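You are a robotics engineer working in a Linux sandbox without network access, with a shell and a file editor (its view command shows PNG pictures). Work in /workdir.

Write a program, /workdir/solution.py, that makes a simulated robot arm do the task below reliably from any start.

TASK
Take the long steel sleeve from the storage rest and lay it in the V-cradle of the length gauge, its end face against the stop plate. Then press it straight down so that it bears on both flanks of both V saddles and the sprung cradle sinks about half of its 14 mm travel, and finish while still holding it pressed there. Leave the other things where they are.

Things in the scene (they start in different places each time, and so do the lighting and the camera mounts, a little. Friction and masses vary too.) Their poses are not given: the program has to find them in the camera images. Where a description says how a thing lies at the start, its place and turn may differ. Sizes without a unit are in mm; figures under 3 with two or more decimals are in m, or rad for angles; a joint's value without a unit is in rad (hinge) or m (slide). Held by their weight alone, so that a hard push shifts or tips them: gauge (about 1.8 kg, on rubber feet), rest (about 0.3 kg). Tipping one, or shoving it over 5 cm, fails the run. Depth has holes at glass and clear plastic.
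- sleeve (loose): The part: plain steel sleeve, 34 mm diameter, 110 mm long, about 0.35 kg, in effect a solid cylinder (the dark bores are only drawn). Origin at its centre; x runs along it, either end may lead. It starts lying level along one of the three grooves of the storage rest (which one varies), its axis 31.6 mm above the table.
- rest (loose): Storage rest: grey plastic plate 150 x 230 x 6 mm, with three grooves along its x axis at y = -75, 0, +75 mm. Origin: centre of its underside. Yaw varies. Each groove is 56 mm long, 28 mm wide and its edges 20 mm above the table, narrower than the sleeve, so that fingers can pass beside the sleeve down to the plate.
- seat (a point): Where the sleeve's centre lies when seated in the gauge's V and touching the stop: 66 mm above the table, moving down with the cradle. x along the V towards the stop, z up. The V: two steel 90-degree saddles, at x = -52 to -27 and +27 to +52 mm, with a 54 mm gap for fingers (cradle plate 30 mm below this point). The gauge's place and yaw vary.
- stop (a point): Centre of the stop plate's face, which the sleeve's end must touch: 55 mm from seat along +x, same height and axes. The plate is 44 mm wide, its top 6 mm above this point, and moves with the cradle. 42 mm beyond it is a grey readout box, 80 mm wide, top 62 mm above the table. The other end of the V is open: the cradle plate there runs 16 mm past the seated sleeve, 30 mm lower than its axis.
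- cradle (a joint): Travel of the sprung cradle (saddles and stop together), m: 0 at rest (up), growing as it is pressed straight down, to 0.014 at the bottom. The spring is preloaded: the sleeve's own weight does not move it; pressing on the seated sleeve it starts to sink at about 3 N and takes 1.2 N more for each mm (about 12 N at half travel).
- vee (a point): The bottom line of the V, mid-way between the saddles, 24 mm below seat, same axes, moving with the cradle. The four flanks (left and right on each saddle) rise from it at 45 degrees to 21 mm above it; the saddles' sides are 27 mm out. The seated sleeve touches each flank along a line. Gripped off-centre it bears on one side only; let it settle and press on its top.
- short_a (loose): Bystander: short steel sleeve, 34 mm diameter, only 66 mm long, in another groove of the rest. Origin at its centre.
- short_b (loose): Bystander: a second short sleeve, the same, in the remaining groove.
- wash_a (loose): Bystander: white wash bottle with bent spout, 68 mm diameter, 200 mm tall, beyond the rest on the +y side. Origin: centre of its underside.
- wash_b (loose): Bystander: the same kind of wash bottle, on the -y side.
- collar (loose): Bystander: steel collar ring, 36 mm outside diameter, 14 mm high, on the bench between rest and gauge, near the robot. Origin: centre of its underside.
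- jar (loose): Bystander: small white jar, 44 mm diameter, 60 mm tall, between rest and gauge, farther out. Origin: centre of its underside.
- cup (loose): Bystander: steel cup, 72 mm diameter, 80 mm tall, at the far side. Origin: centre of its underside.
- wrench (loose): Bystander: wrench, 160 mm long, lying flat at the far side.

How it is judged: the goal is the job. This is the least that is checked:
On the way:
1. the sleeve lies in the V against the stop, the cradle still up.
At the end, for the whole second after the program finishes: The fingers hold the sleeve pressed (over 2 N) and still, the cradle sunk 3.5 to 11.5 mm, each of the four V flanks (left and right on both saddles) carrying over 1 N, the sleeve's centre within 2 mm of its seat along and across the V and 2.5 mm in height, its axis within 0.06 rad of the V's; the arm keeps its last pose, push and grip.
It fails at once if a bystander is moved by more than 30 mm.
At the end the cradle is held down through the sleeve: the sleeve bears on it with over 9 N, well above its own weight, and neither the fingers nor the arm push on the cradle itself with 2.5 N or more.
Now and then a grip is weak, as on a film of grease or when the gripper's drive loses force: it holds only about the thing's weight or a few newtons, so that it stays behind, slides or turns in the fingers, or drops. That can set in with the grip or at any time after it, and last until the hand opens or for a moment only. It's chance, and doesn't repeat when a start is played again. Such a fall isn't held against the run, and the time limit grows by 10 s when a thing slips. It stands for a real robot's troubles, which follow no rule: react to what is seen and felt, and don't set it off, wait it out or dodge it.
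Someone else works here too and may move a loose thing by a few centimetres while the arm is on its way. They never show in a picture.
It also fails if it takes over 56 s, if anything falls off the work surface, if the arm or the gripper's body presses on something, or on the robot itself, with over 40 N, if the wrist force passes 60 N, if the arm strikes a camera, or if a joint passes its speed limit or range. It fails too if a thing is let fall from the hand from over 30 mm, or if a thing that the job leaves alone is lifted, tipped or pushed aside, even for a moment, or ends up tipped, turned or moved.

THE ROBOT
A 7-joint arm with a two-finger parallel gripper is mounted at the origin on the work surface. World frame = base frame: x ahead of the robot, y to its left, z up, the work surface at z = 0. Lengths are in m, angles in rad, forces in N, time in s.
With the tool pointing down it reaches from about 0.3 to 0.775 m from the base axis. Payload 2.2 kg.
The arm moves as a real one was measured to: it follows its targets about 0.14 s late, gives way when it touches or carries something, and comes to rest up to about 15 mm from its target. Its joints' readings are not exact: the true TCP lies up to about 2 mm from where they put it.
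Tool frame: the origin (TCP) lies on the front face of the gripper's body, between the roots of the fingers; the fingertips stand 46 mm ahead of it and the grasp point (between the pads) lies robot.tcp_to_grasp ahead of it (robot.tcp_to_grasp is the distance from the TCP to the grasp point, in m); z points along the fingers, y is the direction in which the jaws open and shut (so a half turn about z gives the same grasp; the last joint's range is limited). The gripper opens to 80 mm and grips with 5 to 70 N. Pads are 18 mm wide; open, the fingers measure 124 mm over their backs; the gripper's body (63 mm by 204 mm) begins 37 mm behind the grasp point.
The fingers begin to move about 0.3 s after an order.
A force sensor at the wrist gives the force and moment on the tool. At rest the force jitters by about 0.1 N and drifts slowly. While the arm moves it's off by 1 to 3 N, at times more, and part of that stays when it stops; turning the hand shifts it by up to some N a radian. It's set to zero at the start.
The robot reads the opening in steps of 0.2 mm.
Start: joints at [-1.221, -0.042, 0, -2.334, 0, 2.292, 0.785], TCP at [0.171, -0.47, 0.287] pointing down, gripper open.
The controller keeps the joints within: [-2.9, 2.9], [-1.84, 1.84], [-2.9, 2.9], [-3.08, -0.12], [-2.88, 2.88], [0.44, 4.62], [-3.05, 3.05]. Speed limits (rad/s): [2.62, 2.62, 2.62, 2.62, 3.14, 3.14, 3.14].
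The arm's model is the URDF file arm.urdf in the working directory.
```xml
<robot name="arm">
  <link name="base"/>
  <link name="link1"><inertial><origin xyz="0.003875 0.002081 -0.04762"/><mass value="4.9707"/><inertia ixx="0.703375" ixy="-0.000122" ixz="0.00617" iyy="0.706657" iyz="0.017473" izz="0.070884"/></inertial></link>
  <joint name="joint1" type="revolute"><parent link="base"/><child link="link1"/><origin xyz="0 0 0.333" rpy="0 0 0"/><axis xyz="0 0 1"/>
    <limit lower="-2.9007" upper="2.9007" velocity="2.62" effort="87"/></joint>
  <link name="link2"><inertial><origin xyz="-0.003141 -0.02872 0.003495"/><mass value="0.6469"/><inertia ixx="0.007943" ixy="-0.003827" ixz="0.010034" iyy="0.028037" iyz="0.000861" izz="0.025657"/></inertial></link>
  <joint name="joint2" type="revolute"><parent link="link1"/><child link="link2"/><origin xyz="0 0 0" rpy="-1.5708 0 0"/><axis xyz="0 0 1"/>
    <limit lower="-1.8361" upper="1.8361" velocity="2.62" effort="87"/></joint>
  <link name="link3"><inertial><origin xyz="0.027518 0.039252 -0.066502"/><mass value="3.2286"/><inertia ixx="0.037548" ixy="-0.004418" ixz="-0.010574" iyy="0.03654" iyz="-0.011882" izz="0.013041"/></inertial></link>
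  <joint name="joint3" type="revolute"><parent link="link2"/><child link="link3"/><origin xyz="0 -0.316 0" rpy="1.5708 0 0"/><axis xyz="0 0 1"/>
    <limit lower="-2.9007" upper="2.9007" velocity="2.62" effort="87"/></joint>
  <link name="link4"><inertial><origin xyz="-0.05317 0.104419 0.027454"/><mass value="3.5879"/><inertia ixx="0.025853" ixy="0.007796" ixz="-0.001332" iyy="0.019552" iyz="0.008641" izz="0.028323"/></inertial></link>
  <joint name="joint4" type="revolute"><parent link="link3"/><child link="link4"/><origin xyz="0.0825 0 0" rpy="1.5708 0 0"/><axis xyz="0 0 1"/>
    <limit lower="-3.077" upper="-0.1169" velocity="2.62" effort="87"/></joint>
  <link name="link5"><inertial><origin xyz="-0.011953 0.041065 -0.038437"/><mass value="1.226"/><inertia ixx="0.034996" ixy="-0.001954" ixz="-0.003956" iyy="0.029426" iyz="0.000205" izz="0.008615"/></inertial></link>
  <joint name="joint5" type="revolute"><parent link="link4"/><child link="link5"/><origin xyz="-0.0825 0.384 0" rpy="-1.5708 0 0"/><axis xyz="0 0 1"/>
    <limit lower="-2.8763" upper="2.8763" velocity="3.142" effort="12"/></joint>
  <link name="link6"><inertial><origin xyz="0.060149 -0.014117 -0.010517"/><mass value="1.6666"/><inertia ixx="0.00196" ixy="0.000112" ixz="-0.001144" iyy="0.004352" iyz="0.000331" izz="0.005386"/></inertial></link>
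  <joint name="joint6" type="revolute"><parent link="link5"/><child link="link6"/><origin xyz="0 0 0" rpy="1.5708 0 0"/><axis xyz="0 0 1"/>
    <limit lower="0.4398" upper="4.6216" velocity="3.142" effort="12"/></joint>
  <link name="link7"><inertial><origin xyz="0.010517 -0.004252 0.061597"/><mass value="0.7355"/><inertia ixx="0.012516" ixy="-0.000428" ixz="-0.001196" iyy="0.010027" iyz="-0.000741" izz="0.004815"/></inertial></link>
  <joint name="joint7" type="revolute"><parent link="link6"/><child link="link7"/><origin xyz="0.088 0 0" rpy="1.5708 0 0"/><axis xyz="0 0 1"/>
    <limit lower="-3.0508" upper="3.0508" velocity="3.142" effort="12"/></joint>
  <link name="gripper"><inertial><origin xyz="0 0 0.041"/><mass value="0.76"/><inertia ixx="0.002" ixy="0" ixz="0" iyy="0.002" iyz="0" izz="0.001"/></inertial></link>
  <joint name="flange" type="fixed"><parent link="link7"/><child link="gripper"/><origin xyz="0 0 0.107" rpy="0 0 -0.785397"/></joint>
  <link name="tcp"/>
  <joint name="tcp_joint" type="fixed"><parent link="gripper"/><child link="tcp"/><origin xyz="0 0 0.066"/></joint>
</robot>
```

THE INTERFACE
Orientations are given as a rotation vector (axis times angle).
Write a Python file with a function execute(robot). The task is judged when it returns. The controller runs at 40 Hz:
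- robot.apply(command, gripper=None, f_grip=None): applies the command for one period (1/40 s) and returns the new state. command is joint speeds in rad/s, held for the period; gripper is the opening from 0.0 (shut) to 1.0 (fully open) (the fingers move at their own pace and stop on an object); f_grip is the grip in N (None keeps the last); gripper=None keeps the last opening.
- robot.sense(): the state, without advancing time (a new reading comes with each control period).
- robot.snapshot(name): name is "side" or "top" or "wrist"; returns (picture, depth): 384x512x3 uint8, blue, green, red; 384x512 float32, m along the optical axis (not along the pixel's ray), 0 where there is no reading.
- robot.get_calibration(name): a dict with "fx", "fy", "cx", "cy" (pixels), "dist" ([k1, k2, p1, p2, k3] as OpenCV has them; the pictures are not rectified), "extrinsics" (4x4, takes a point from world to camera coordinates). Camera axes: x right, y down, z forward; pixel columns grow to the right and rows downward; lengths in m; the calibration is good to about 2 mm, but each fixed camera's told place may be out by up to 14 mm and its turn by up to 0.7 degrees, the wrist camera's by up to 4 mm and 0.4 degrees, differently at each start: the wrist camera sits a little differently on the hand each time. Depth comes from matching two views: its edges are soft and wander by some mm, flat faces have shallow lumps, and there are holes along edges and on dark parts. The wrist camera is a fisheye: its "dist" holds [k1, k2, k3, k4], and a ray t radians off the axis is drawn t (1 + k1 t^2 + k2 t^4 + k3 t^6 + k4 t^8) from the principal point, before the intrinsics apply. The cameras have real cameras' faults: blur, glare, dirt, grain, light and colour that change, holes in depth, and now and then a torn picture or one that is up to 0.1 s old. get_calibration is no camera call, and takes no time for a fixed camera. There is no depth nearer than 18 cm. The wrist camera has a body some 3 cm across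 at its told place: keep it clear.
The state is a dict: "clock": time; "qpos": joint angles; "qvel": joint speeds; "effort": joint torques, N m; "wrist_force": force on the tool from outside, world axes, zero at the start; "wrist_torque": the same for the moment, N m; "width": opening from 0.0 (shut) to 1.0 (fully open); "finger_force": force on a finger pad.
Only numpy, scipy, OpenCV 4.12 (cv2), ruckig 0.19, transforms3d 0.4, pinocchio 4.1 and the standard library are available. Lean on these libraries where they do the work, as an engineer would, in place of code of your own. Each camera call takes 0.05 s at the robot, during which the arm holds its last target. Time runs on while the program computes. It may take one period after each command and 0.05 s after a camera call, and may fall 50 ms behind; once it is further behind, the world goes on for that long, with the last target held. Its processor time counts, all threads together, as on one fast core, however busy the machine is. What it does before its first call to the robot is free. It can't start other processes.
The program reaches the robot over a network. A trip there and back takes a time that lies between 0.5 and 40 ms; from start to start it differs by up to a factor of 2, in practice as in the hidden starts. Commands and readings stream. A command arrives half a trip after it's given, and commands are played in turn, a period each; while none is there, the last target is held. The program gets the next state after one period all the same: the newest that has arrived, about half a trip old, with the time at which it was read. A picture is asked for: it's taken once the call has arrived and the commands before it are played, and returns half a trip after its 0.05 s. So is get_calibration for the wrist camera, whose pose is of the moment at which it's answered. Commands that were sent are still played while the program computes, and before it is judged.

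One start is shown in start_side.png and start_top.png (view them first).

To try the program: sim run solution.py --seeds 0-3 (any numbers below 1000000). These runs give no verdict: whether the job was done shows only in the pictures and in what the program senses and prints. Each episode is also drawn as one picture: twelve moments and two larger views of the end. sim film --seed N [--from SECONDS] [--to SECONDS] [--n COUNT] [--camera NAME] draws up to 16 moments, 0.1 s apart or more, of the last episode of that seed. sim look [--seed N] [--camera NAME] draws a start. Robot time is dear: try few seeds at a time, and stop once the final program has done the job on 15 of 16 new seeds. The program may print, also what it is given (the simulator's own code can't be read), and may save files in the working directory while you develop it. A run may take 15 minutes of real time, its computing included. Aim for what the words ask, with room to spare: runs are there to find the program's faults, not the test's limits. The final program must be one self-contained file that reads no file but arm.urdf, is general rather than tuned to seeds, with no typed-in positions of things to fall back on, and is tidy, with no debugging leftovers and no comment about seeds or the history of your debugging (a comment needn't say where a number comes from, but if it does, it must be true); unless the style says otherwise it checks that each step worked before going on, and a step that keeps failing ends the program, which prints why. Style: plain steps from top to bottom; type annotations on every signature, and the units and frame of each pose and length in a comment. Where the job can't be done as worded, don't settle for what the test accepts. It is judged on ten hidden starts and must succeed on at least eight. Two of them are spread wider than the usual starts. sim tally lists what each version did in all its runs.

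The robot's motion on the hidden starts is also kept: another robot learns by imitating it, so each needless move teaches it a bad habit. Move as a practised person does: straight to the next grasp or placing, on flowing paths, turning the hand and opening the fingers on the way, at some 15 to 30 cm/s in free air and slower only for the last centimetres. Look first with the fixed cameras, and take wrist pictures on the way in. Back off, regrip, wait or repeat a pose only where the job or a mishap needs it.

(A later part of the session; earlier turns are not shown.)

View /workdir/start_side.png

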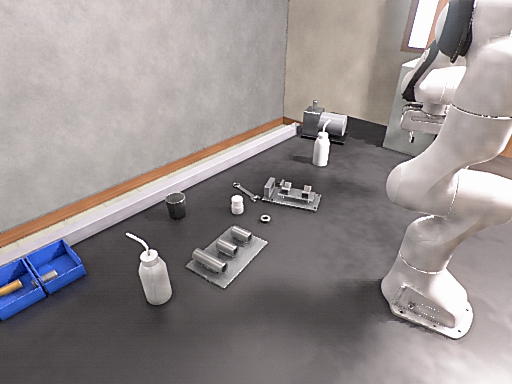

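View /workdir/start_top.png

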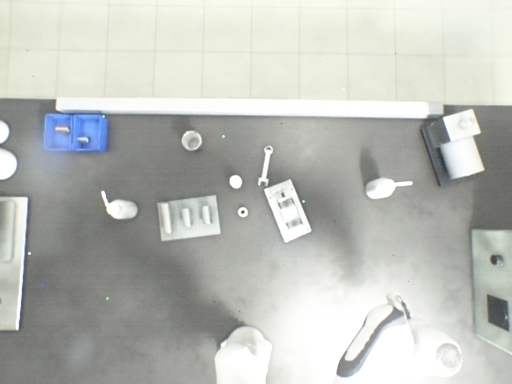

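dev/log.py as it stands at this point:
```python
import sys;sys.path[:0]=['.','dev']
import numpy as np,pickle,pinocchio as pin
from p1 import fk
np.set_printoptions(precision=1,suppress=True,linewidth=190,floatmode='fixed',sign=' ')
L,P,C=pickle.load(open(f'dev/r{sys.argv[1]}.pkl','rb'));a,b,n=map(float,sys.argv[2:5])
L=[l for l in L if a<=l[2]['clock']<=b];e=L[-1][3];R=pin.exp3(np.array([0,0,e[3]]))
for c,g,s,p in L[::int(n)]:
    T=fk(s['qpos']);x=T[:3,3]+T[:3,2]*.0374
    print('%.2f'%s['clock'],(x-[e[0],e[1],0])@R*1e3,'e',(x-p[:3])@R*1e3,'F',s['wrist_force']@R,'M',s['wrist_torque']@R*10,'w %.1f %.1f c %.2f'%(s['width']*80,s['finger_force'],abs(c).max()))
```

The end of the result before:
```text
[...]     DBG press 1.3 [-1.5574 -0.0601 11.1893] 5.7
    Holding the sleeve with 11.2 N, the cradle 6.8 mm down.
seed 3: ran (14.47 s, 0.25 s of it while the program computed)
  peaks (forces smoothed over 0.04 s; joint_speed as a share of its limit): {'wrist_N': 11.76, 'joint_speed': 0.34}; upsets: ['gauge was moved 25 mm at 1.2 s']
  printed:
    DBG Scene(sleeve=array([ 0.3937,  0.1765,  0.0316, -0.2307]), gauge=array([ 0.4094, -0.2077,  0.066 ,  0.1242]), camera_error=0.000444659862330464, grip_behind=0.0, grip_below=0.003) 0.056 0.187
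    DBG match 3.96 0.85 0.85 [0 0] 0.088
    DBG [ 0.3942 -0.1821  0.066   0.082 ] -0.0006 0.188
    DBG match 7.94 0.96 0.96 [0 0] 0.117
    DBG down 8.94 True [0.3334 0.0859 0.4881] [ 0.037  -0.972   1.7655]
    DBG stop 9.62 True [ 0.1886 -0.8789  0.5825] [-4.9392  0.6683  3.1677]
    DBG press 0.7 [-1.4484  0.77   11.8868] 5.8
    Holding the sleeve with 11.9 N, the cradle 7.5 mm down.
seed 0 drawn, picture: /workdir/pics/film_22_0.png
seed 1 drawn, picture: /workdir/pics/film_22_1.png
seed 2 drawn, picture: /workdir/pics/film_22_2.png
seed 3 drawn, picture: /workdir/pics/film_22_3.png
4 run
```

View /workdir/pics/film_22_0.png

```bash
cd /workdir; cat > dev/ends.py <<'E'
import sys,pickle,cv2,numpy as np
r=[]
for s in sys.argv[1:]:
    L,P,C=pickle.load(open(f'dev/r{s}.pkl','rb'));im=cv2.resize(P[-1][1][0][110:270,210:340],None,fx=3,fy=3,interpolation=cv2.INTER_CUBIC);cv2.putText(im,s,(5,25),0,.9,(0,0,255),2);r.append(im)
while len(r)%4:r.append(r[0]*0)
cv2.imwrite('dev/a.png',np.vstack([np.hstack(r[i:i+4]) for i in range(0,len(r),4)]))
E
python3 dev/ends.py 0 1 2 3; python3 dev/log.py 1 2.3 5 2; python3 dev/log.py 1 6 11.7 2
```

View /workdir/dev/a.png

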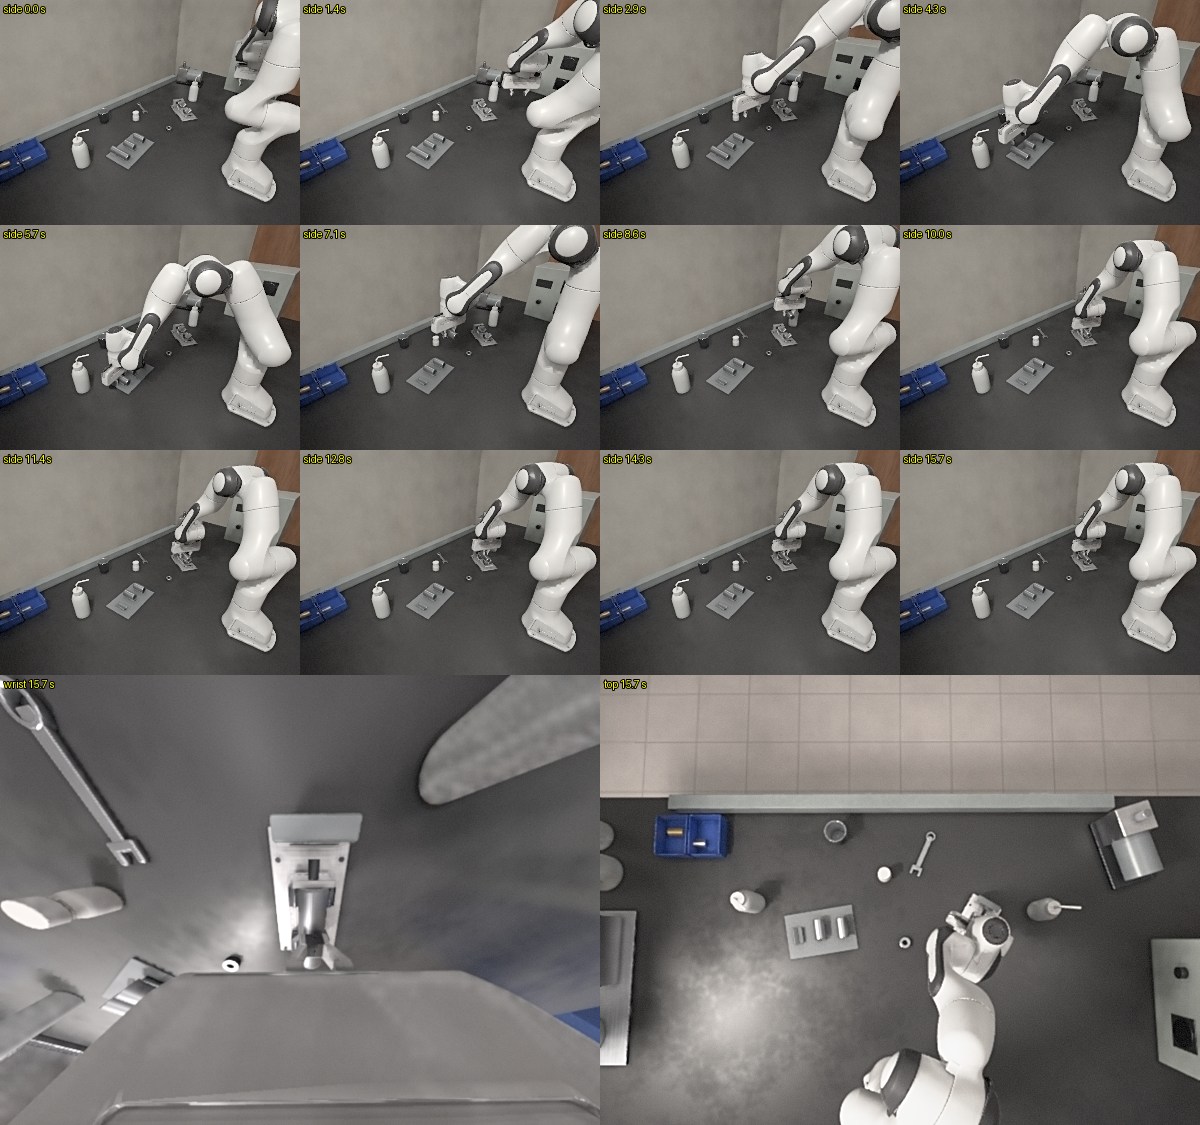

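```text
2.32 [ -57.2 -100.2  216.6] e [-0.1  0.3 -0.5] F [ 3.4  3.9  1.1] M [ 0.2  0.2  0.6] w 56.1 0.0 c 0.53
2.37 [-50.8 -87.8 215.7] e [-0.1  0.3 -0.5] F [ 2.4  4.3  1.0] M [ 0.4  0.3  0.6] w 56.1 0.0 c 0.51
2.42 [-44.4 -75.3 214.8] e [-0.1  0.3 -0.5] F [ 1.6  1.6  1.2] M [ 0.3  0.3  0.6] w 56.1 0.0 c 0.55
2.47 [-37.9 -62.9 214.0] e [ 0.1  0.3 -0.5] F [ 1.7  2.6 -0.0] M [ 0.3  0.1  0.5] w 56.1 0.0 c 0.51
2.52 [-31.4 -50.6 213.0] e [ 0.2  0.3 -0.6] F [ 1.0  4.6  2.6] M [ 0.5  0.2  0.7] w 56.1 0.0 c 0.41
2.57 [-25.2 -38.7 212.1] e [ 0.4  0.4 -0.7] F [ 1.8  5.0 -1.5] M [ 1.1 -0.2  0.7] w 56.1 0.0 c 0.30
2.62 [-19.5 -27.8 211.2] e [ 0.6  0.5 -0.8] F [ 2.8  5.3  2.5] M [ 1.2 -0.1  0.8] w 56.1 0.0 c 0.28
2.67 [-14.7 -18.4 210.5] e [ 0.7  0.7 -0.9] F [ 1.9  5.3  2.1] M [ 1.4 -0.1  0.9] w 56.1 0.0 c 0.12
2.77 [ -7.5  -5.4 209.6] e [ 1.3  0.9 -0.9] F [ 1.0  5.3  0.7] M [ 1.7 -0.3  0.7] w 56.1 0.0 c 0.23
2.82 [ -5.3  -1.7 209.2] e [ 1.6  0.8 -0.9] F [ 1.6  4.4  1.6] M [ 1.4 -1.0  0.8] w 56.1 0.0 c 0.71
2.87 [ -4.4   0.3 208.2] e [ 1.4  0.7 -0.9] F [ 2.1  5.4  0.7] M [ 1.0 -0.4  0.6] w 56.1 0.0 c 0.60
2.92 [ -4.6   1.1 206.1] e [ 0.8  0.6 -0.9] F [ 0.8  4.0  0.7] M [ 0.6  0.4  0.9] w 56.1 0.0 c 0.49
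2.97 [ -4.8   1.1 202.6] e [ 0.5  0.4 -0.3] F [ 0.4  3.7  1.3] M [-0.0  0.2  0.6] w 56.1 0.0 c 0.49
3.02 [ -4.8   1.1 197.4] e [ 0.5  0.4  0.4] F [ 1.3  3.9  0.5] M [ 0.4  0.4  0.7] w 56.1 0.0 c 0.44
3.12 [ -5.1   1.0 181.9] e [ 0.2  0.4  1.2] F [ 1.4  3.1  0.7] M [ 0.3  0.2  0.7] w 56.1 0.0 c 1.19
3.17 [ -5.2   1.0 174.2] e [-0.0  0.3  1.5] F [ 1.5  3.2  0.2] M [ 0.3  0.5  0.5] w 56.1 0.0 c 0.49
3.23 [ -4.8   1.1 166.0] e [ 0.1  0.5  1.3] F [ 2.5  4.4 -1.0] M [ 0.2  0.5  0.3] w 56.1 0.0 c 0.51
3.27 [ -4.2   1.2 157.4] e [-0.1  0.7  0.6] F [ 1.9  4.7 -1.1] M [ 0.4  0.7  0.5] w 56.1 0.0 c 0.60
3.33 [ -3.5   1.2 148.7] e [-0.5  0.8 -0.2] F [ 0.6  4.8 -1.0] M [ 0.6  0.5  0.6] w 56.1 0.0 c 0.37
3.38 [ -2.7   1.1 140.3] e [-0.9  0.9 -0.8] F [ 0.6  3.5 -1.2] M [ 0.4  0.5  0.8] w 56.1 0.0 c 0.36
3.42 [ -1.6   0.9 132.2] e [-0.8  0.8 -1.0] F [ 3.1  4.9  0.3] M [ 0.4  0.2  0.8] w 56.1 0.0 c 0.43
3.48 [ -0.6   0.6 124.5] e [-0.4  0.6 -0.8] F [ 1.9  4.5 -0.1] M [ 0.4 -0.0  0.9] w 56.1 0.0 c 0.49
3.52 [ -0.0   0.4 116.8] e [ 0.0  0.4 -0.5] F [-1.0  4.4 -0.4] M [ 0.2 -0.3  0.8] w 56.1 0.0 c 0.78
3.58 [ -0.0   0.2 108.9] e [-0.0  0.2 -0.3] F [ 0.8  4.0 -1.2] M [ 0.2  0.1  0.7] w 56.1 0.0 c 0.54
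3.62 [ -0.3   0.1 101.0] e [-0.3  0.1 -0.2] F [ 1.5  4.0 -1.8] M [ 0.6  0.4  0.7] w 56.1 0.0 c 0.48
3.73 [-0.4  0.1 85.7] e [-0.4  0.1  0.2] F [ 2.2  4.9 -1.9] M [ 0.3  0.5  0.8] w 56.1 0.0 c 0.80
3.77 [-0.1  0.1 78.8] e [-0.1  0.1  0.4] F [ 1.6  5.1 -0.2] M [ 0.2  0.5  0.9] w 56.1 0.0 c 0.30
3.83 [  0.4   0.2  72.4] e [ 0.4  0.2  0.4] F [ 1.7  4.1 -0.7] M [ 0.4  0.1  0.7] w 56.1 0.0 c 0.35
3.88 [  0.6   0.2  66.3] e [ 0.6  0.2  0.0] F [ 0.7  4.6 -1.6] M [ 0.3  0.0  0.8] w 56.1 0.0 c 0.16
3.92 [  0.4   0.2  60.7] e [ 0.4  0.2 -0.4] F [-0.2  4.1 -2.2] M [ 0.4  0.2  0.7] w 56.1 0.0 c 0.15
3.98 [  0.3   0.2  55.8] e [ 0.3  0.2 -0.8] F [-0.1  4.6 -2.1] M [ 0.5  0.4  0.6] w 56.1 0.0 c 0.31
4.03 [  0.2   0.2  51.6] e [ 0.2  0.2 -0.8] F [-0.1  4.6 -0.6] M [ 0.3  0.4  0.8] w 56.1 0.0 c 0.23
4.08 [  0.2   0.2  47.8] e [ 0.2  0.2 -0.6] F [ 1.0  4.8 -0.2] M [ 0.3  0.4  0.7] w 56.1 0.0 c 0.25
4.12 [  0.2   0.2  44.2] e [ 0.2  0.2 -0.3] F [ 1.2  4.0  0.1] M [ 0.5  0.2  0.8] w 56.1 0.0 c 0.23
4.17 [  0.2   0.1  40.4] e [ 0.2  0.1 -0.0] F [ 1.4  4.2  0.3] M [ 0.3  0.3  0.8] w 56.1 0.0 c 0.23
4.22 [  0.2   0.1  36.7] e [ 0.2  0.1  0.1] F [ 1.6  3.7 -0.8] M [ 0.3  0.3  0.8] w 56.1 0.0 c 0.05
4.28 [  0.2   0.0  33.1] e [ 0.2  0.0  0.2] F [ 2.0  4.4 -0.4] M [ 0.4  0.2  0.7] w 56.1 0.0 c 0.21
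4.33 [  0.3   0.0  30.3] e [ 0.3  0.0  0.0] F [ 1.4  4.1 -0.8] M [ 0.4  0.3  0.7] w 56.1 0.0 c 0.08
4.38 [  0.3   0.1  28.7] e [ 0.3  0.1 -0.3] F [ 1.7  4.3  0.0] M [ 0.5  0.1  0.8] w 56.1 0.0 c 0.28
4.42 [  0.1   0.0  28.3] e [ 0.1  0.0 -0.5] F [ 0.9  3.9 -0.7] M [ 0.5  0.8  0.5] w 56.1 0.0 c 0.03
4.47 [  0.2   0.0  28.3] e [ 0.2  0.0 -0.4] F [ 1.0  4.1  0.2] M [ 0.2  0.7  0.6] w 56.1 0.0 c 0.00
4.53 [  0.2   0.0  28.3] e [ 0.2  0.0 -0.4] F [ 1.4  4.3 -0.1] M [ 0.4  0.6  0.7] w 56.1 0.0 c 0.01
4.58 [ 0.2 -0.0 28.3] e [ 0.2 -0.0 -0.4] F [ 1.5  4.2 -0.0] M [ 0.5  0.4  0.6] w 53.8 0.0 c 0.01
4.62 [ 0.2 -0.0 28.3] e [ 0.2 -0.0 -0.4] F [ 1.3  4.1  0.0] M [ 0.4  0.4  0.5] w 49.8 0.0 c 0.01
4.67 [ 0.2 -0.0 28.3] e [ 0.2 -0.0 -0.4] F [ 1.2  4.0 -0.2] M [ 0.5  0.3  0.8] w 45.3 0.0 c 0.01
4.72 [ 0.2 -0.1 28.3] e [ 0.2 -0.1 -0.4] F [ 1.2  4.1 -0.1] M [ 0.4  0.5  0.9] w 40.3 0.0 c 0.01
4.78 [ 0.2 -0.1 28.3] e [ 0.2 -0.1 -0.4] F [ 1.1  4.3  0.1] M [ 0.4  0.4  0.7] w 35.4 0.0 c 0.01
4.83 [ 0.2 -0.1 28.3] e [ 0.2 -0.1 -0.4] F [ 1.2  4.8 -0.1] M [ 1.5  0.6  0.5] w 33.0 45.0 c 0.02
4.88 [ 0.2 -0.1 28.3] e [ 0.2 -0.1 -0.4] F [ 1.2  4.6 -0.1] M [ 0.8  0.4  0.8] w 33.0 45.0 c 0.82
4.92 [ 0.3 -0.0 28.6] e [ 0.3 -0.0 -0.3] F [ 0.9  4.2 -4.2] M [ 0.2  0.7  0.8] w 33.0 45.0 c 0.38
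4.97 [  0.6   0.0  29.3] e [ 0.6  0.0 -0.4] F [ 0.9  3.8 -4.0] M [ 0.5  0.7  0.7] w 33.0 45.0 c 0.57
6.00 [  46.1  156.6  181.2] e [-1.5  0.5  0.4] F [ 0.7  2.9 -2.3] M [ 0.3  0.3  0.8] w 33.0 45.0 c 1.07
6.05 [  40.0  144.3  189.0] e [-1.2  0.7  0.4] F [ 3.3  1.9 -1.2] M [ 0.4  0.1  0.9] w 33.0 45.0 c 1.05
6.10 [  33.7  132.0  196.3] e [-1.0  0.8  0.3] F [ 3.6  5.1 -2.3] M [ 0.6 -0.1  0.7] w 33.0 45.0 c 1.04
6.15 [  27.4  119.5  202.4] e [-1.0  0.9  0.3] F [ 4.7  4.5 -2.6] M [ 0.7  0.2  0.8] w 33.0 45.0 c 1.03
6.20 [  21.1  107.0  206.8] e [-0.9  0.8  0.4] F [ 3.6  6.1 -1.5] M [ 0.5 -0.1  1.0] w 33.0 45.0 c 1.03
6.25 [  14.7   94.5  209.5] e [-0.9  0.7  0.7] F [ 4.4  6.0 -0.7] M [ 0.6  0.2  0.8] w 33.0 45.0 c 1.01
6.30 [   8.3   81.9  210.7] e [-0.9  0.6  1.0] F [ 4.0  3.8 -3.8] M [ 0.6  0.3  0.9] w 33.0 45.0 c 1.02
6.35 [   2.0   69.4  210.9] e [-0.8  0.5  0.9] F [ 2.4  5.3 -4.2] M [ 0.5  0.2  0.8] w 33.0 45.0 c 0.94
6.40 [ -4.2  56.9 210.5] e [-0.7  0.4  0.5] F [ 4.7  6.4 -2.6] M [ 0.0  0.3  0.9] w 33.0 45.0 c 0.79
6.45 [-10.1  45.0 210.0] e [-0.6  0.3 -0.0] F [ 3.8  3.4 -5.1] M [-0.3  0.8  0.8] w 33.0 45.0 c 0.59
6.50 [-15.5  34.0 209.6] e [-0.5 -0.1 -0.4] F [ 2.6  2.7 -4.9] M [-1.0  1.0  1.1] w 33.0 45.0 c 0.37
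6.55 [-20.1  24.4 209.4] e [-0.5 -0.7 -0.6] F [ 2.8  5.4 -2.5] M [-1.1  1.1  1.2] w 33.0 45.0 c 0.26
6.65 [-26.1  11.0 209.3] e [ 0.0 -1.4 -0.7] F [ 2.1  2.8 -3.4] M [-1.2  1.2  1.1] w 33.0 45.0 c 0.23
6.70 [-27.7   7.3 208.9] e [ 0.3 -1.4 -0.7] F [ 0.8  2.4 -2.1] M [-2.2  0.5  1.1] w 33.0 45.0 c 0.41
6.75 [-28.9   5.6 207.6] e [ 0.2 -1.2 -0.6] F [ 3.6  3.4 -1.8] M [-1.3  0.4  1.0] w 33.0 45.0 c 0.42
6.80 [-29.7   5.2 204.8] e [-0.2 -0.7 -0.4] F [ 2.4  5.6 -3.8] M [ 0.2  0.9  1.1] w 33.0 45.0 c 0.62
6.85 [-29.7   5.3 200.4] e [-0.2 -0.5  0.3] F [ 3.4  5.7 -3.2] M [ 0.5  0.4  1.0] w 33.0 45.0 c 0.44
6.90 [-29.5   5.3 194.5] e [-0.0 -0.5  0.9] F [ 3.3  4.9 -3.1] M [ 0.6  0.2  0.8] w 33.0 45.0 c 0.37
7.00 [-29.6   5.6 179.4] e [-0.2 -0.3  1.4] F [ 2.3  5.3 -3.3] M [ 0.7  0.6  0.9] w 33.0 45.0 c 0.55
7.05 [-29.5   5.5 171.3] e [-0.4 -0.2  1.3] F [ 3.6  5.0 -3.7] M [ 0.8  1.0  0.8] w 33.0 45.0 c 0.66
7.10 [-28.4   5.2 162.7] e [-0.7 -0.1  0.7] F [ 2.0  6.4 -2.7] M [ 0.5  1.6  1.1] w 33.0 45.0 c 0.59
7.15 [-26.3   4.7 154.0] e [-1.4  0.1  0.0] F [ 2.9  7.9 -3.3] M [ 0.7  1.4  0.9] w 33.0 45.0 c 0.52
7.20 [-22.9   4.0 145.4] e [-1.9  0.3 -0.6] F [ 1.5  6.7 -4.7] M [ 0.8  1.4  0.9] w 33.0 45.0 c 0.47
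7.25 [-18.4   3.0 137.2] e [-1.9  0.5 -0.8] F [ 2.6  4.7 -4.3] M [ 0.8  0.8  1.0] w 33.0 45.0 c 0.37
7.30 [-13.4   1.8 129.3] e [-1.2  0.4 -0.7] F [ 2.4  3.5 -4.5] M [ 0.5 -0.1  0.9] w 33.0 45.0 c 0.31
7.40 [ -5.2  -0.3 114.1] e [ 0.9 -0.2 -0.1] F [ 3.3  4.2 -4.1] M [ 0.3 -0.9  1.0] w 33.0 45.0 c 0.89
7.45 [ -3.3  -1.0 107.2] e [ 1.8 -0.6 -0.0] F [ 5.3  4.4 -2.0] M [-0.1 -1.4  1.3] w 33.0 45.0 c 0.78
7.50 [ -3.0  -1.1 100.6] e [ 1.9 -0.7 -0.3] F [ 3.2  4.0 -2.7] M [ 0.1 -0.5  0.8] w 33.0 45.0 c 0.41
7.55 [-3.5 -0.9 94.6] e [ 1.4 -0.4 -0.7] F [ 2.0  4.5 -4.0] M [ 0.4  0.6  1.0] w 33.0 45.0 c 0.19
7.60 [-3.8 -0.5 89.4] e [ 1.1 -0.0 -0.9] F [ 3.2  5.2 -4.4] M [ 0.6  0.3  1.2] w 33.0 45.0 c 0.23
7.65 [-4.0 -0.2 85.0] e [ 0.9  0.2 -0.8] F [ 2.4  4.5 -3.7] M [ 0.6  0.2  0.9] w 33.0 45.0 c 0.38
7.70 [-4.2  0.1 81.2] e [ 0.7  0.5 -0.5] F [ 2.7  4.6 -3.2] M [ 0.3  0.3  1.0] w 33.0 45.0 c 0.27
7.75 [-4.4  0.2 77.6] e [ 0.5  0.7 -0.1] F [ 2.1  4.4 -2.6] M [ 0.9  0.4  1.0] w 33.0 45.0 c 0.05
7.80 [-4.5  0.2 74.4] e [ 0.4  0.6  0.2] F [ 2.3  5.3 -2.8] M [ 0.7  0.3  1.1] w 33.0 45.0 c 0.13
7.85 [-4.4 -0.1 71.9] e [ 0.5  0.4  0.3] F [ 2.8  6.1 -4.6] M [ 0.6  0.2  1.1] w 33.0 45.0 c 0.07
7.90 [-4.4 -0.3 70.4] e [ 0.5  0.2  0.1] F [ 3.2  4.9 -3.7] M [ 0.2 -0.0  1.1] w 33.0 45.0 c 0.21
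7.95 [-4.5 -0.2 69.5] e [ 0.4  0.2 -0.1] F [ 3.8  4.8 -3.2] M [ 0.2  0.0  0.9] w 33.0 45.0 c 0.05
8.00 [-4.7 -0.1 68.7] e [ 0.2  0.4 -0.2] F [ 3.1  5.4 -3.2] M [ 0.6  0.3  0.8] w 33.0 45.0 c 0.07
8.05 [-4.8  0.0 68.1] e [ 0.2  0.5 -0.0] F [ 3.1  5.7 -3.8] M [ 0.6  0.4  0.9] w 33.0 45.0 c 0.07
8.10 [-4.7 -0.1 67.6] e [ 0.2  0.4  0.2] F [ 3.0  5.3 -3.1] M [ 0.4  0.2  1.1] w 33.0 45.0 c 0.08
8.15 [-4.7 -0.1 67.0] e [ 0.2  0.3  0.3] F [ 3.3  4.7 -3.1] M [ 0.4  0.0  1.0] w 33.0 45.0 c 0.05
8.20 [-4.8 -0.1 66.2] e [ 0.1  0.3  0.4] F [ 3.7  5.7 -3.7] M [ 0.7  0.1  1.1] w 33.0 45.0 c 0.03
8.25 [-4.8 -0.2 65.4] e [ 0.1  0.3  0.3] F [ 2.8  5.5 -3.6] M [ 0.6  0.4  1.0] w 33.0 45.0 c 0.05
8.30 [-4.8 -0.3 64.7] e [ 0.1  0.2  0.3] F [ 2.9  5.2 -2.0] M [-0.6  0.9  1.2] w 33.0 45.0 c 0.04
8.35 [-4.6 -0.8 64.2] e [ 0.3 -0.3  0.6] F [ 3.0  4.5 -2.6] M [-0.8  0.4  1.3] w 33.0 45.0 c 0.06
8.40 [-4.6 -1.1 63.7] e [ 0.3 -0.7  0.9] F [ 3.3  4.0 -0.5] M [-1.1  1.0  1.8] w 33.0 45.0 c 0.04
8.45 [-4.5 -1.3 63.7] e [ 0.1 -0.2 -0.1] F [ 2.4  5.5 -1.3] M [ 0.9  2.3  2.3] w 33.0 45.0 c 0.32
8.50 [-4.3 -1.6 64.0] e [-0.1 -0.5  0.3] F [ 3.3  5.2 -3.4] M [ 0.6  0.2  1.0] w 33.0 45.0 c 0.17
8.55 [-4.1 -1.8 64.2] e [-0.6 -0.7  0.4] F [ 3.1  5.7 -3.0] M [ 1.1  0.3  1.1] w 33.0 45.0 c 0.11
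8.60 [-3.7 -2.0 64.2] e [-0.9 -0.9  0.4] F [ 2.7  6.4 -3.1] M [ 1.9  0.7  1.3] w 33.0 45.0 c 0.06
8.65 [-3.0 -2.0 64.1] e [-1.0 -0.9  0.4] F [ 2.6  6.0 -2.8] M [ 1.9  0.5  1.4] w 33.0 45.0 c 0.05
8.70 [-2.1 -1.9 64.0] e [-0.8 -0.8  0.3] F [ 3.0  5.6 -3.3] M [ 1.5  0.4  1.4] w 33.0 45.0 c 0.05
8.75 [-1.2 -1.8 64.0] e [-0.7 -0.7  0.2] F [ 3.3  5.4 -3.1] M [ 1.5  0.2  1.2] w 33.0 45.0 c 0.03
8.80 [-0.4 -1.7 63.9] e [-0.6 -0.6  0.2] F [ 3.1  5.6 -3.2] M [ 1.7  0.3  1.3] w 33.0 45.0 c 0.03
8.85 [ 0.4 -1.7 63.9] e [-0.6 -0.6  0.2] F [ 3.0  5.3 -2.9] M [ 1.7  0.2  1.3] w 33.0 45.0 c 0.03
8.90 [ 1.1 -1.7 63.9] e [-0.6 -0.6  0.2] F [ 2.6  5.7 -3.2] M [ 1.9  0.3  1.3] w 33.0 45.0 c 0.04
8.95 [ 1.5 -1.7 63.9] e [-1.0 -0.6  0.1] F [ 0.6  5.6 -2.8] M [ 1.2  4.6  1.4] w 33.0 45.0 c 0.06
9.00 [ 1.5 -1.7 63.8] e [-1.7 -0.6  0.1] F [ 0.3  5.7 -2.3] M [ 2.0  5.4  1.5] w 33.0 45.0 c 0.07
9.05 [ 1.6 -1.7 63.8] e [-2.4 -0.6  0.1] F [-0.4  6.0 -2.1] M [ 2.2  7.3  1.7] w 33.0 45.0 c 0.08
9.10 [ 1.5 -1.7 63.8] e [-0.0 -0.0 -0.0] F [ 0.1  6.6 -2.1] M [ 3.5  6.2  1.8] w 33.0 45.0 c 0.24
9.15 [ 1.5 -1.7 63.8] e [-0.1 -0.0 -0.0] F [ 1.5  6.5 -2.1] M [ 3.2  3.3  1.9] w 33.0 45.0 c 0.01
9.20 [ 1.5 -1.7 63.8] e [-0.1 -0.0 -0.0] F [ 1.4  6.6 -2.1] M [ 3.5  3.4  2.0] w 33.0 45.0 c 0.01
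9.25 [ 1.5 -1.7 63.8] e [-0.1 -0.0 -0.0] F [ 1.6  6.6 -2.1] M [ 3.4  3.3  2.0] w 33.0 45.0 c 0.00
9.30 [ 1.5 -1.7 63.8] e [-0.1 -0.0 -0.0] F [ 1.5  6.5 -2.0] M [ 3.5  3.3  1.9] w 33.0 45.0 c 0.00
9.35 [ 1.5 -1.7 63.8] e [-0.1 -0.0 -0.0] F [ 1.3  6.5 -2.1] M [ 3.5  3.0  2.0] w 33.0 45.0 c 0.01
9.40 [ 1.6 -1.9 63.9] e [ 0.0 -0.2  0.1] F [ 2.7  5.7 -0.6] M [ 1.0  0.5  0.7] w 35.3 0.0 c 0.01
9.45 [ 2.0 -2.4 64.4] e [ 0.5 -0.7  0.5] F [ 3.2  5.3  0.2] M [ 0.1  0.0  0.8] w 39.2 0.0 c 0.42
9.50 [ 2.1 -2.5 64.5] e [ 0.5 -0.8  0.5] F [ 3.3  5.1 -0.4] M [ 0.5  0.2  0.8] w 42.3 0.0 c 0.49
9.55 [ 2.0 -2.4 64.7] e [ 0.5 -0.7 -0.1] F [ 3.5  5.3 -0.5] M [ 0.6  0.5  0.9] w 43.5 0.0 c 0.52
9.60 [ 2.0 -2.4 66.0] e [ 0.6 -0.8 -0.9] F [ 3.2  5.8 -0.8] M [ 0.7  0.5  0.9] w 43.8 0.0 c 0.30
9.65 [ 2.1 -2.5 69.1] e [ 0.7 -1.0 -1.6] F [ 3.2  4.3 -1.0] M [ 0.4  0.0  1.1] w 43.9 0.0 c 0.27
9.70 [ 2.0 -2.4 73.8] e [ 0.8 -1.1 -1.9] F [ 3.8  4.4  0.1] M [ 0.4  0.2  0.9] w 43.9 0.0 c 0.17
9.75 [ 1.7 -2.0 79.5] e [ 0.7 -1.0 -1.8] F [ 3.3  5.1  0.7] M [ 0.4  0.3  1.1] w 43.9 0.0 c 0.11
9.80 [ 1.3 -1.5 85.3] e [ 0.4 -0.7 -1.4] F [ 3.0  4.2  2.3] M [ 0.5  0.1  0.9] w 43.9 0.0 c 0.10
9.85 [ 0.8 -1.0 90.7] e [ 0.1 -0.3 -0.9] F [ 3.1  4.7  1.4] M [ 0.5  0.4  0.9] w 43.9 0.0 c 0.19
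9.90 [ 0.5 -0.6 94.7] e [-0.1 -0.0 -0.3] F [ 2.8  5.0  0.9] M [ 0.8  0.1  1.0] w 43.9 0.0 c 0.06
9.95 [ 0.3 -0.3 97.1] e [-0.3  0.2  0.2] F [ 2.9  5.3  0.4] M [ 0.9  0.5  0.9] w 43.9 0.0 c 0.18
10.00 [ 0.3 -0.4 98.0] e [-0.2  0.1  0.5] F [ 4.0  4.5  0.8] M [-0.5 -0.5  0.8] w 43.9 0.0 c 0.40
10.05 [ 0.3 -0.4 97.9] e [-0.2  0.1  0.3] F [ 3.6  5.0  0.1] M [ 0.5  0.2  0.7] w 43.3 0.0 c 0.08
10.10 [ 0.3 -0.4 97.9] e [-0.2  0.1  0.3] F [ 3.5  4.9 -0.2] M [ 0.5 -0.0  1.1] w 40.0 0.0 c 0.01
10.15 [ 0.3 -0.4 97.9] e [-0.2  0.1  0.3] F [ 3.3  5.0 -0.3] M [ 0.5  0.3  1.0] w 35.6 0.0 c 0.02
10.20 [ 0.3 -0.4 97.9] e [-0.2  0.1  0.3] F [ 3.4  4.8  0.3] M [ 0.5  0.2  1.0] w 30.8 0.0 c 0.01
10.25 [ 0.3 -0.4 97.9] e [-0.2  0.1  0.3] F [ 3.4  4.7  0.1] M [ 0.4  0.2  0.9] w 25.9 0.0 c 0.01
10.30 [ 0.3 -0.4 97.9] e [-0.2  0.1  0.3] F [ 3.3  4.9 -0.2] M [ 0.5  0.4  0.9] w 21.0 0.0 c 0.01
10.35 [ 0.3 -0.4 97.9] e [-0.2  0.1  0.3] F [ 3.1  4.8  0.1] M [ 0.6  0.1  0.8] w 16.1 0.0 c 0.27
10.40 [ 0.3 -0.3 97.8] e [-0.3  0.1  0.3] F [ 3.5  4.9  0.3] M [ 0.4  0.3  0.8] w 11.0 0.0 c 0.09
10.45 [ 0.2 -0.2 97.2] e [-0.4  0.3  0.4] F [ 3.3  5.1  0.8] M [ 0.7  0.1  1.1] w 6.1 0.0 c 0.05
10.50 [ 0.1 -0.1 96.4] e [-0.4  0.3  0.4] F [ 3.6  4.9 -0.0] M [ 0.5  0.2  1.0] w 2.1 0.0 c 0.04
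10.55 [ 0.2 -0.2 95.6] e [-0.4  0.3  0.2] F [ 3.1  4.7 -0.3] M [ 0.6  0.3  1.0] w 0.8 0.0 c 0.04
10.60 [ 0.2 -0.2 94.7] e [-0.3  0.2  0.1] F [ 3.9  4.7 -0.2] M [ 0.6  0.2  0.9] w 0.5 0.0 c 0.04
10.65 [ 0.1 -0.2 93.8] e [-0.4  0.3 -0.1] F [ 3.3  4.9 -0.3] M [ 0.5  0.3  1.1] w 0.5 0.0 c 0.04
10.70 [ 0.1 -0.1 92.9] e [-0.4  0.3 -0.2] F [ 2.6  5.5  3.7] M [ 1.5  1.1  1.0] w 0.5 2.1 c 0.05
10.75 [ 0.1 -0.2 92.7] e [-0.4  0.3  0.4] F [ 2.3  6.2  3.0] M [ 3.2  2.7  0.8] w 0.5 1.6 c 0.62
10.80 [ 0.1 -0.1 92.5] e [-0.5  0.4  0.9] F [ 2.5  6.2  4.3] M [ 2.0  1.3  0.9] w 0.5 2.0 c 0.12
10.85 [ 0.0 -0.0 91.6] e [-0.5  0.4  0.8] F [ 3.1  6.1  5.8] M [ 1.1  0.3  1.0] w 0.5 2.5 c 0.06
10.90 [ 0.0 -0.0 90.5] e [-0.5  0.4  0.4] F [ 3.3  5.7  6.9] M [ 1.4  0.9  0.8] w 0.5 3.2 c 0.06
10.95 [ 0.0 -0.0 89.3] e [-0.5  0.4 -0.0] F [ 3.3  6.0  8.0] M [ 1.6  1.1  1.0] w 0.5 3.8 c 0.10
11.00 [ 0.0 -0.0 88.4] e [-0.5  0.4 -0.2] F [ 2.5  5.3  8.6] M [ 1.7  1.2  0.9] w 0.5 4.3 c 0.09
11.05 [ 0.0 -0.0 87.7] e [-0.5  0.4 -0.2] F [ 2.4  6.1  9.8] M [ 2.2  1.5  0.8] w 0.5 4.7 c 0.11
11.10 [ 0.0 -0.0 87.0] e [-0.5  0.4 -0.1] F [  2.5   6.0  10.5] M [ 2.4  1.7  1.1] w 0.5 5.1 c 0.11
11.15 [ 0.0 -0.0 86.4] e [-0.5  0.4  0.0] F [  2.6   6.0  10.6] M [ 2.5  2.0  0.7] w 0.5 5.5 c 0.11
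11.20 [-0.0  0.0 85.6] e [-0.0  0.0 -0.4] F [  2.5   6.2  12.3] M [ 2.6  1.7  1.0] w 0.5 5.9 c 1.39
11.25 [-0.0  0.0 85.2] e [-0.0  0.0 -0.7] F [  2.9   5.6  11.2] M [ 1.9  0.9  1.0] w 0.5 5.8 c 0.19
11.30 [ 0.0 -0.0 85.3] e [ 0.0 -0.0 -0.7] F [  2.1   6.2  11.9] M [ 2.8  2.3  0.9] w 0.5 6.0 c 0.01
11.35 [ 0.0 -0.0 85.3] e [ 0.0 -0.0 -0.7] F [  2.3   6.1  11.9] M [ 2.9  2.6  0.9] w 0.5 5.9 c 0.01
11.40 [ 0.0 -0.0 85.3] e [ 0.0 -0.0 -0.7] F [  2.3   6.0  11.9] M [ 2.9  2.4  0.9] w 0.5 5.9 c 0.00
11.45 [ 0.0 -0.0 85.3] e [ 0.0 -0.0 -0.7] F [  2.3   6.0  11.8] M [ 2.8  2.2  0.9] w 0.5 5.9 c 0.02
11.50 [ 0.0 -0.0 85.3] e [ 0.0 -0.0 -0.7] F [  2.2   6.0  11.8] M [ 2.8  2.4  0.9] w 0.5 5.9 c 0.01
11.55 [ 0.0 -0.0 85.3] e [ 0.0 -0.0 -0.7] F [  2.4   6.1  11.9] M [ 2.8  2.3  1.0] w 0.5 5.9 c 0.00
11.60 [ 0.0 -0.0 85.3] e [ 0.0 -0.0 -0.7] F [  2.2   6.1  12.0] M [ 2.9  2.3  0.9] w 0.5 5.9 c 0.00
11.65 [ 0.0 -0.0 85.3] e [ 0.0 -0.0 -0.7] F [  2.3   6.0  11.8] M [ 2.7  2.2  1.0] w 0.5 5.9 c 0.00
11.70 [ 0.0 -0.0 85.3] e [ 0.0 -0.0 -0.7] F [  2.1   5.9  11.9] M [ 2.8  2.4  1.0] w 0.5 5.9 c 0.00
```

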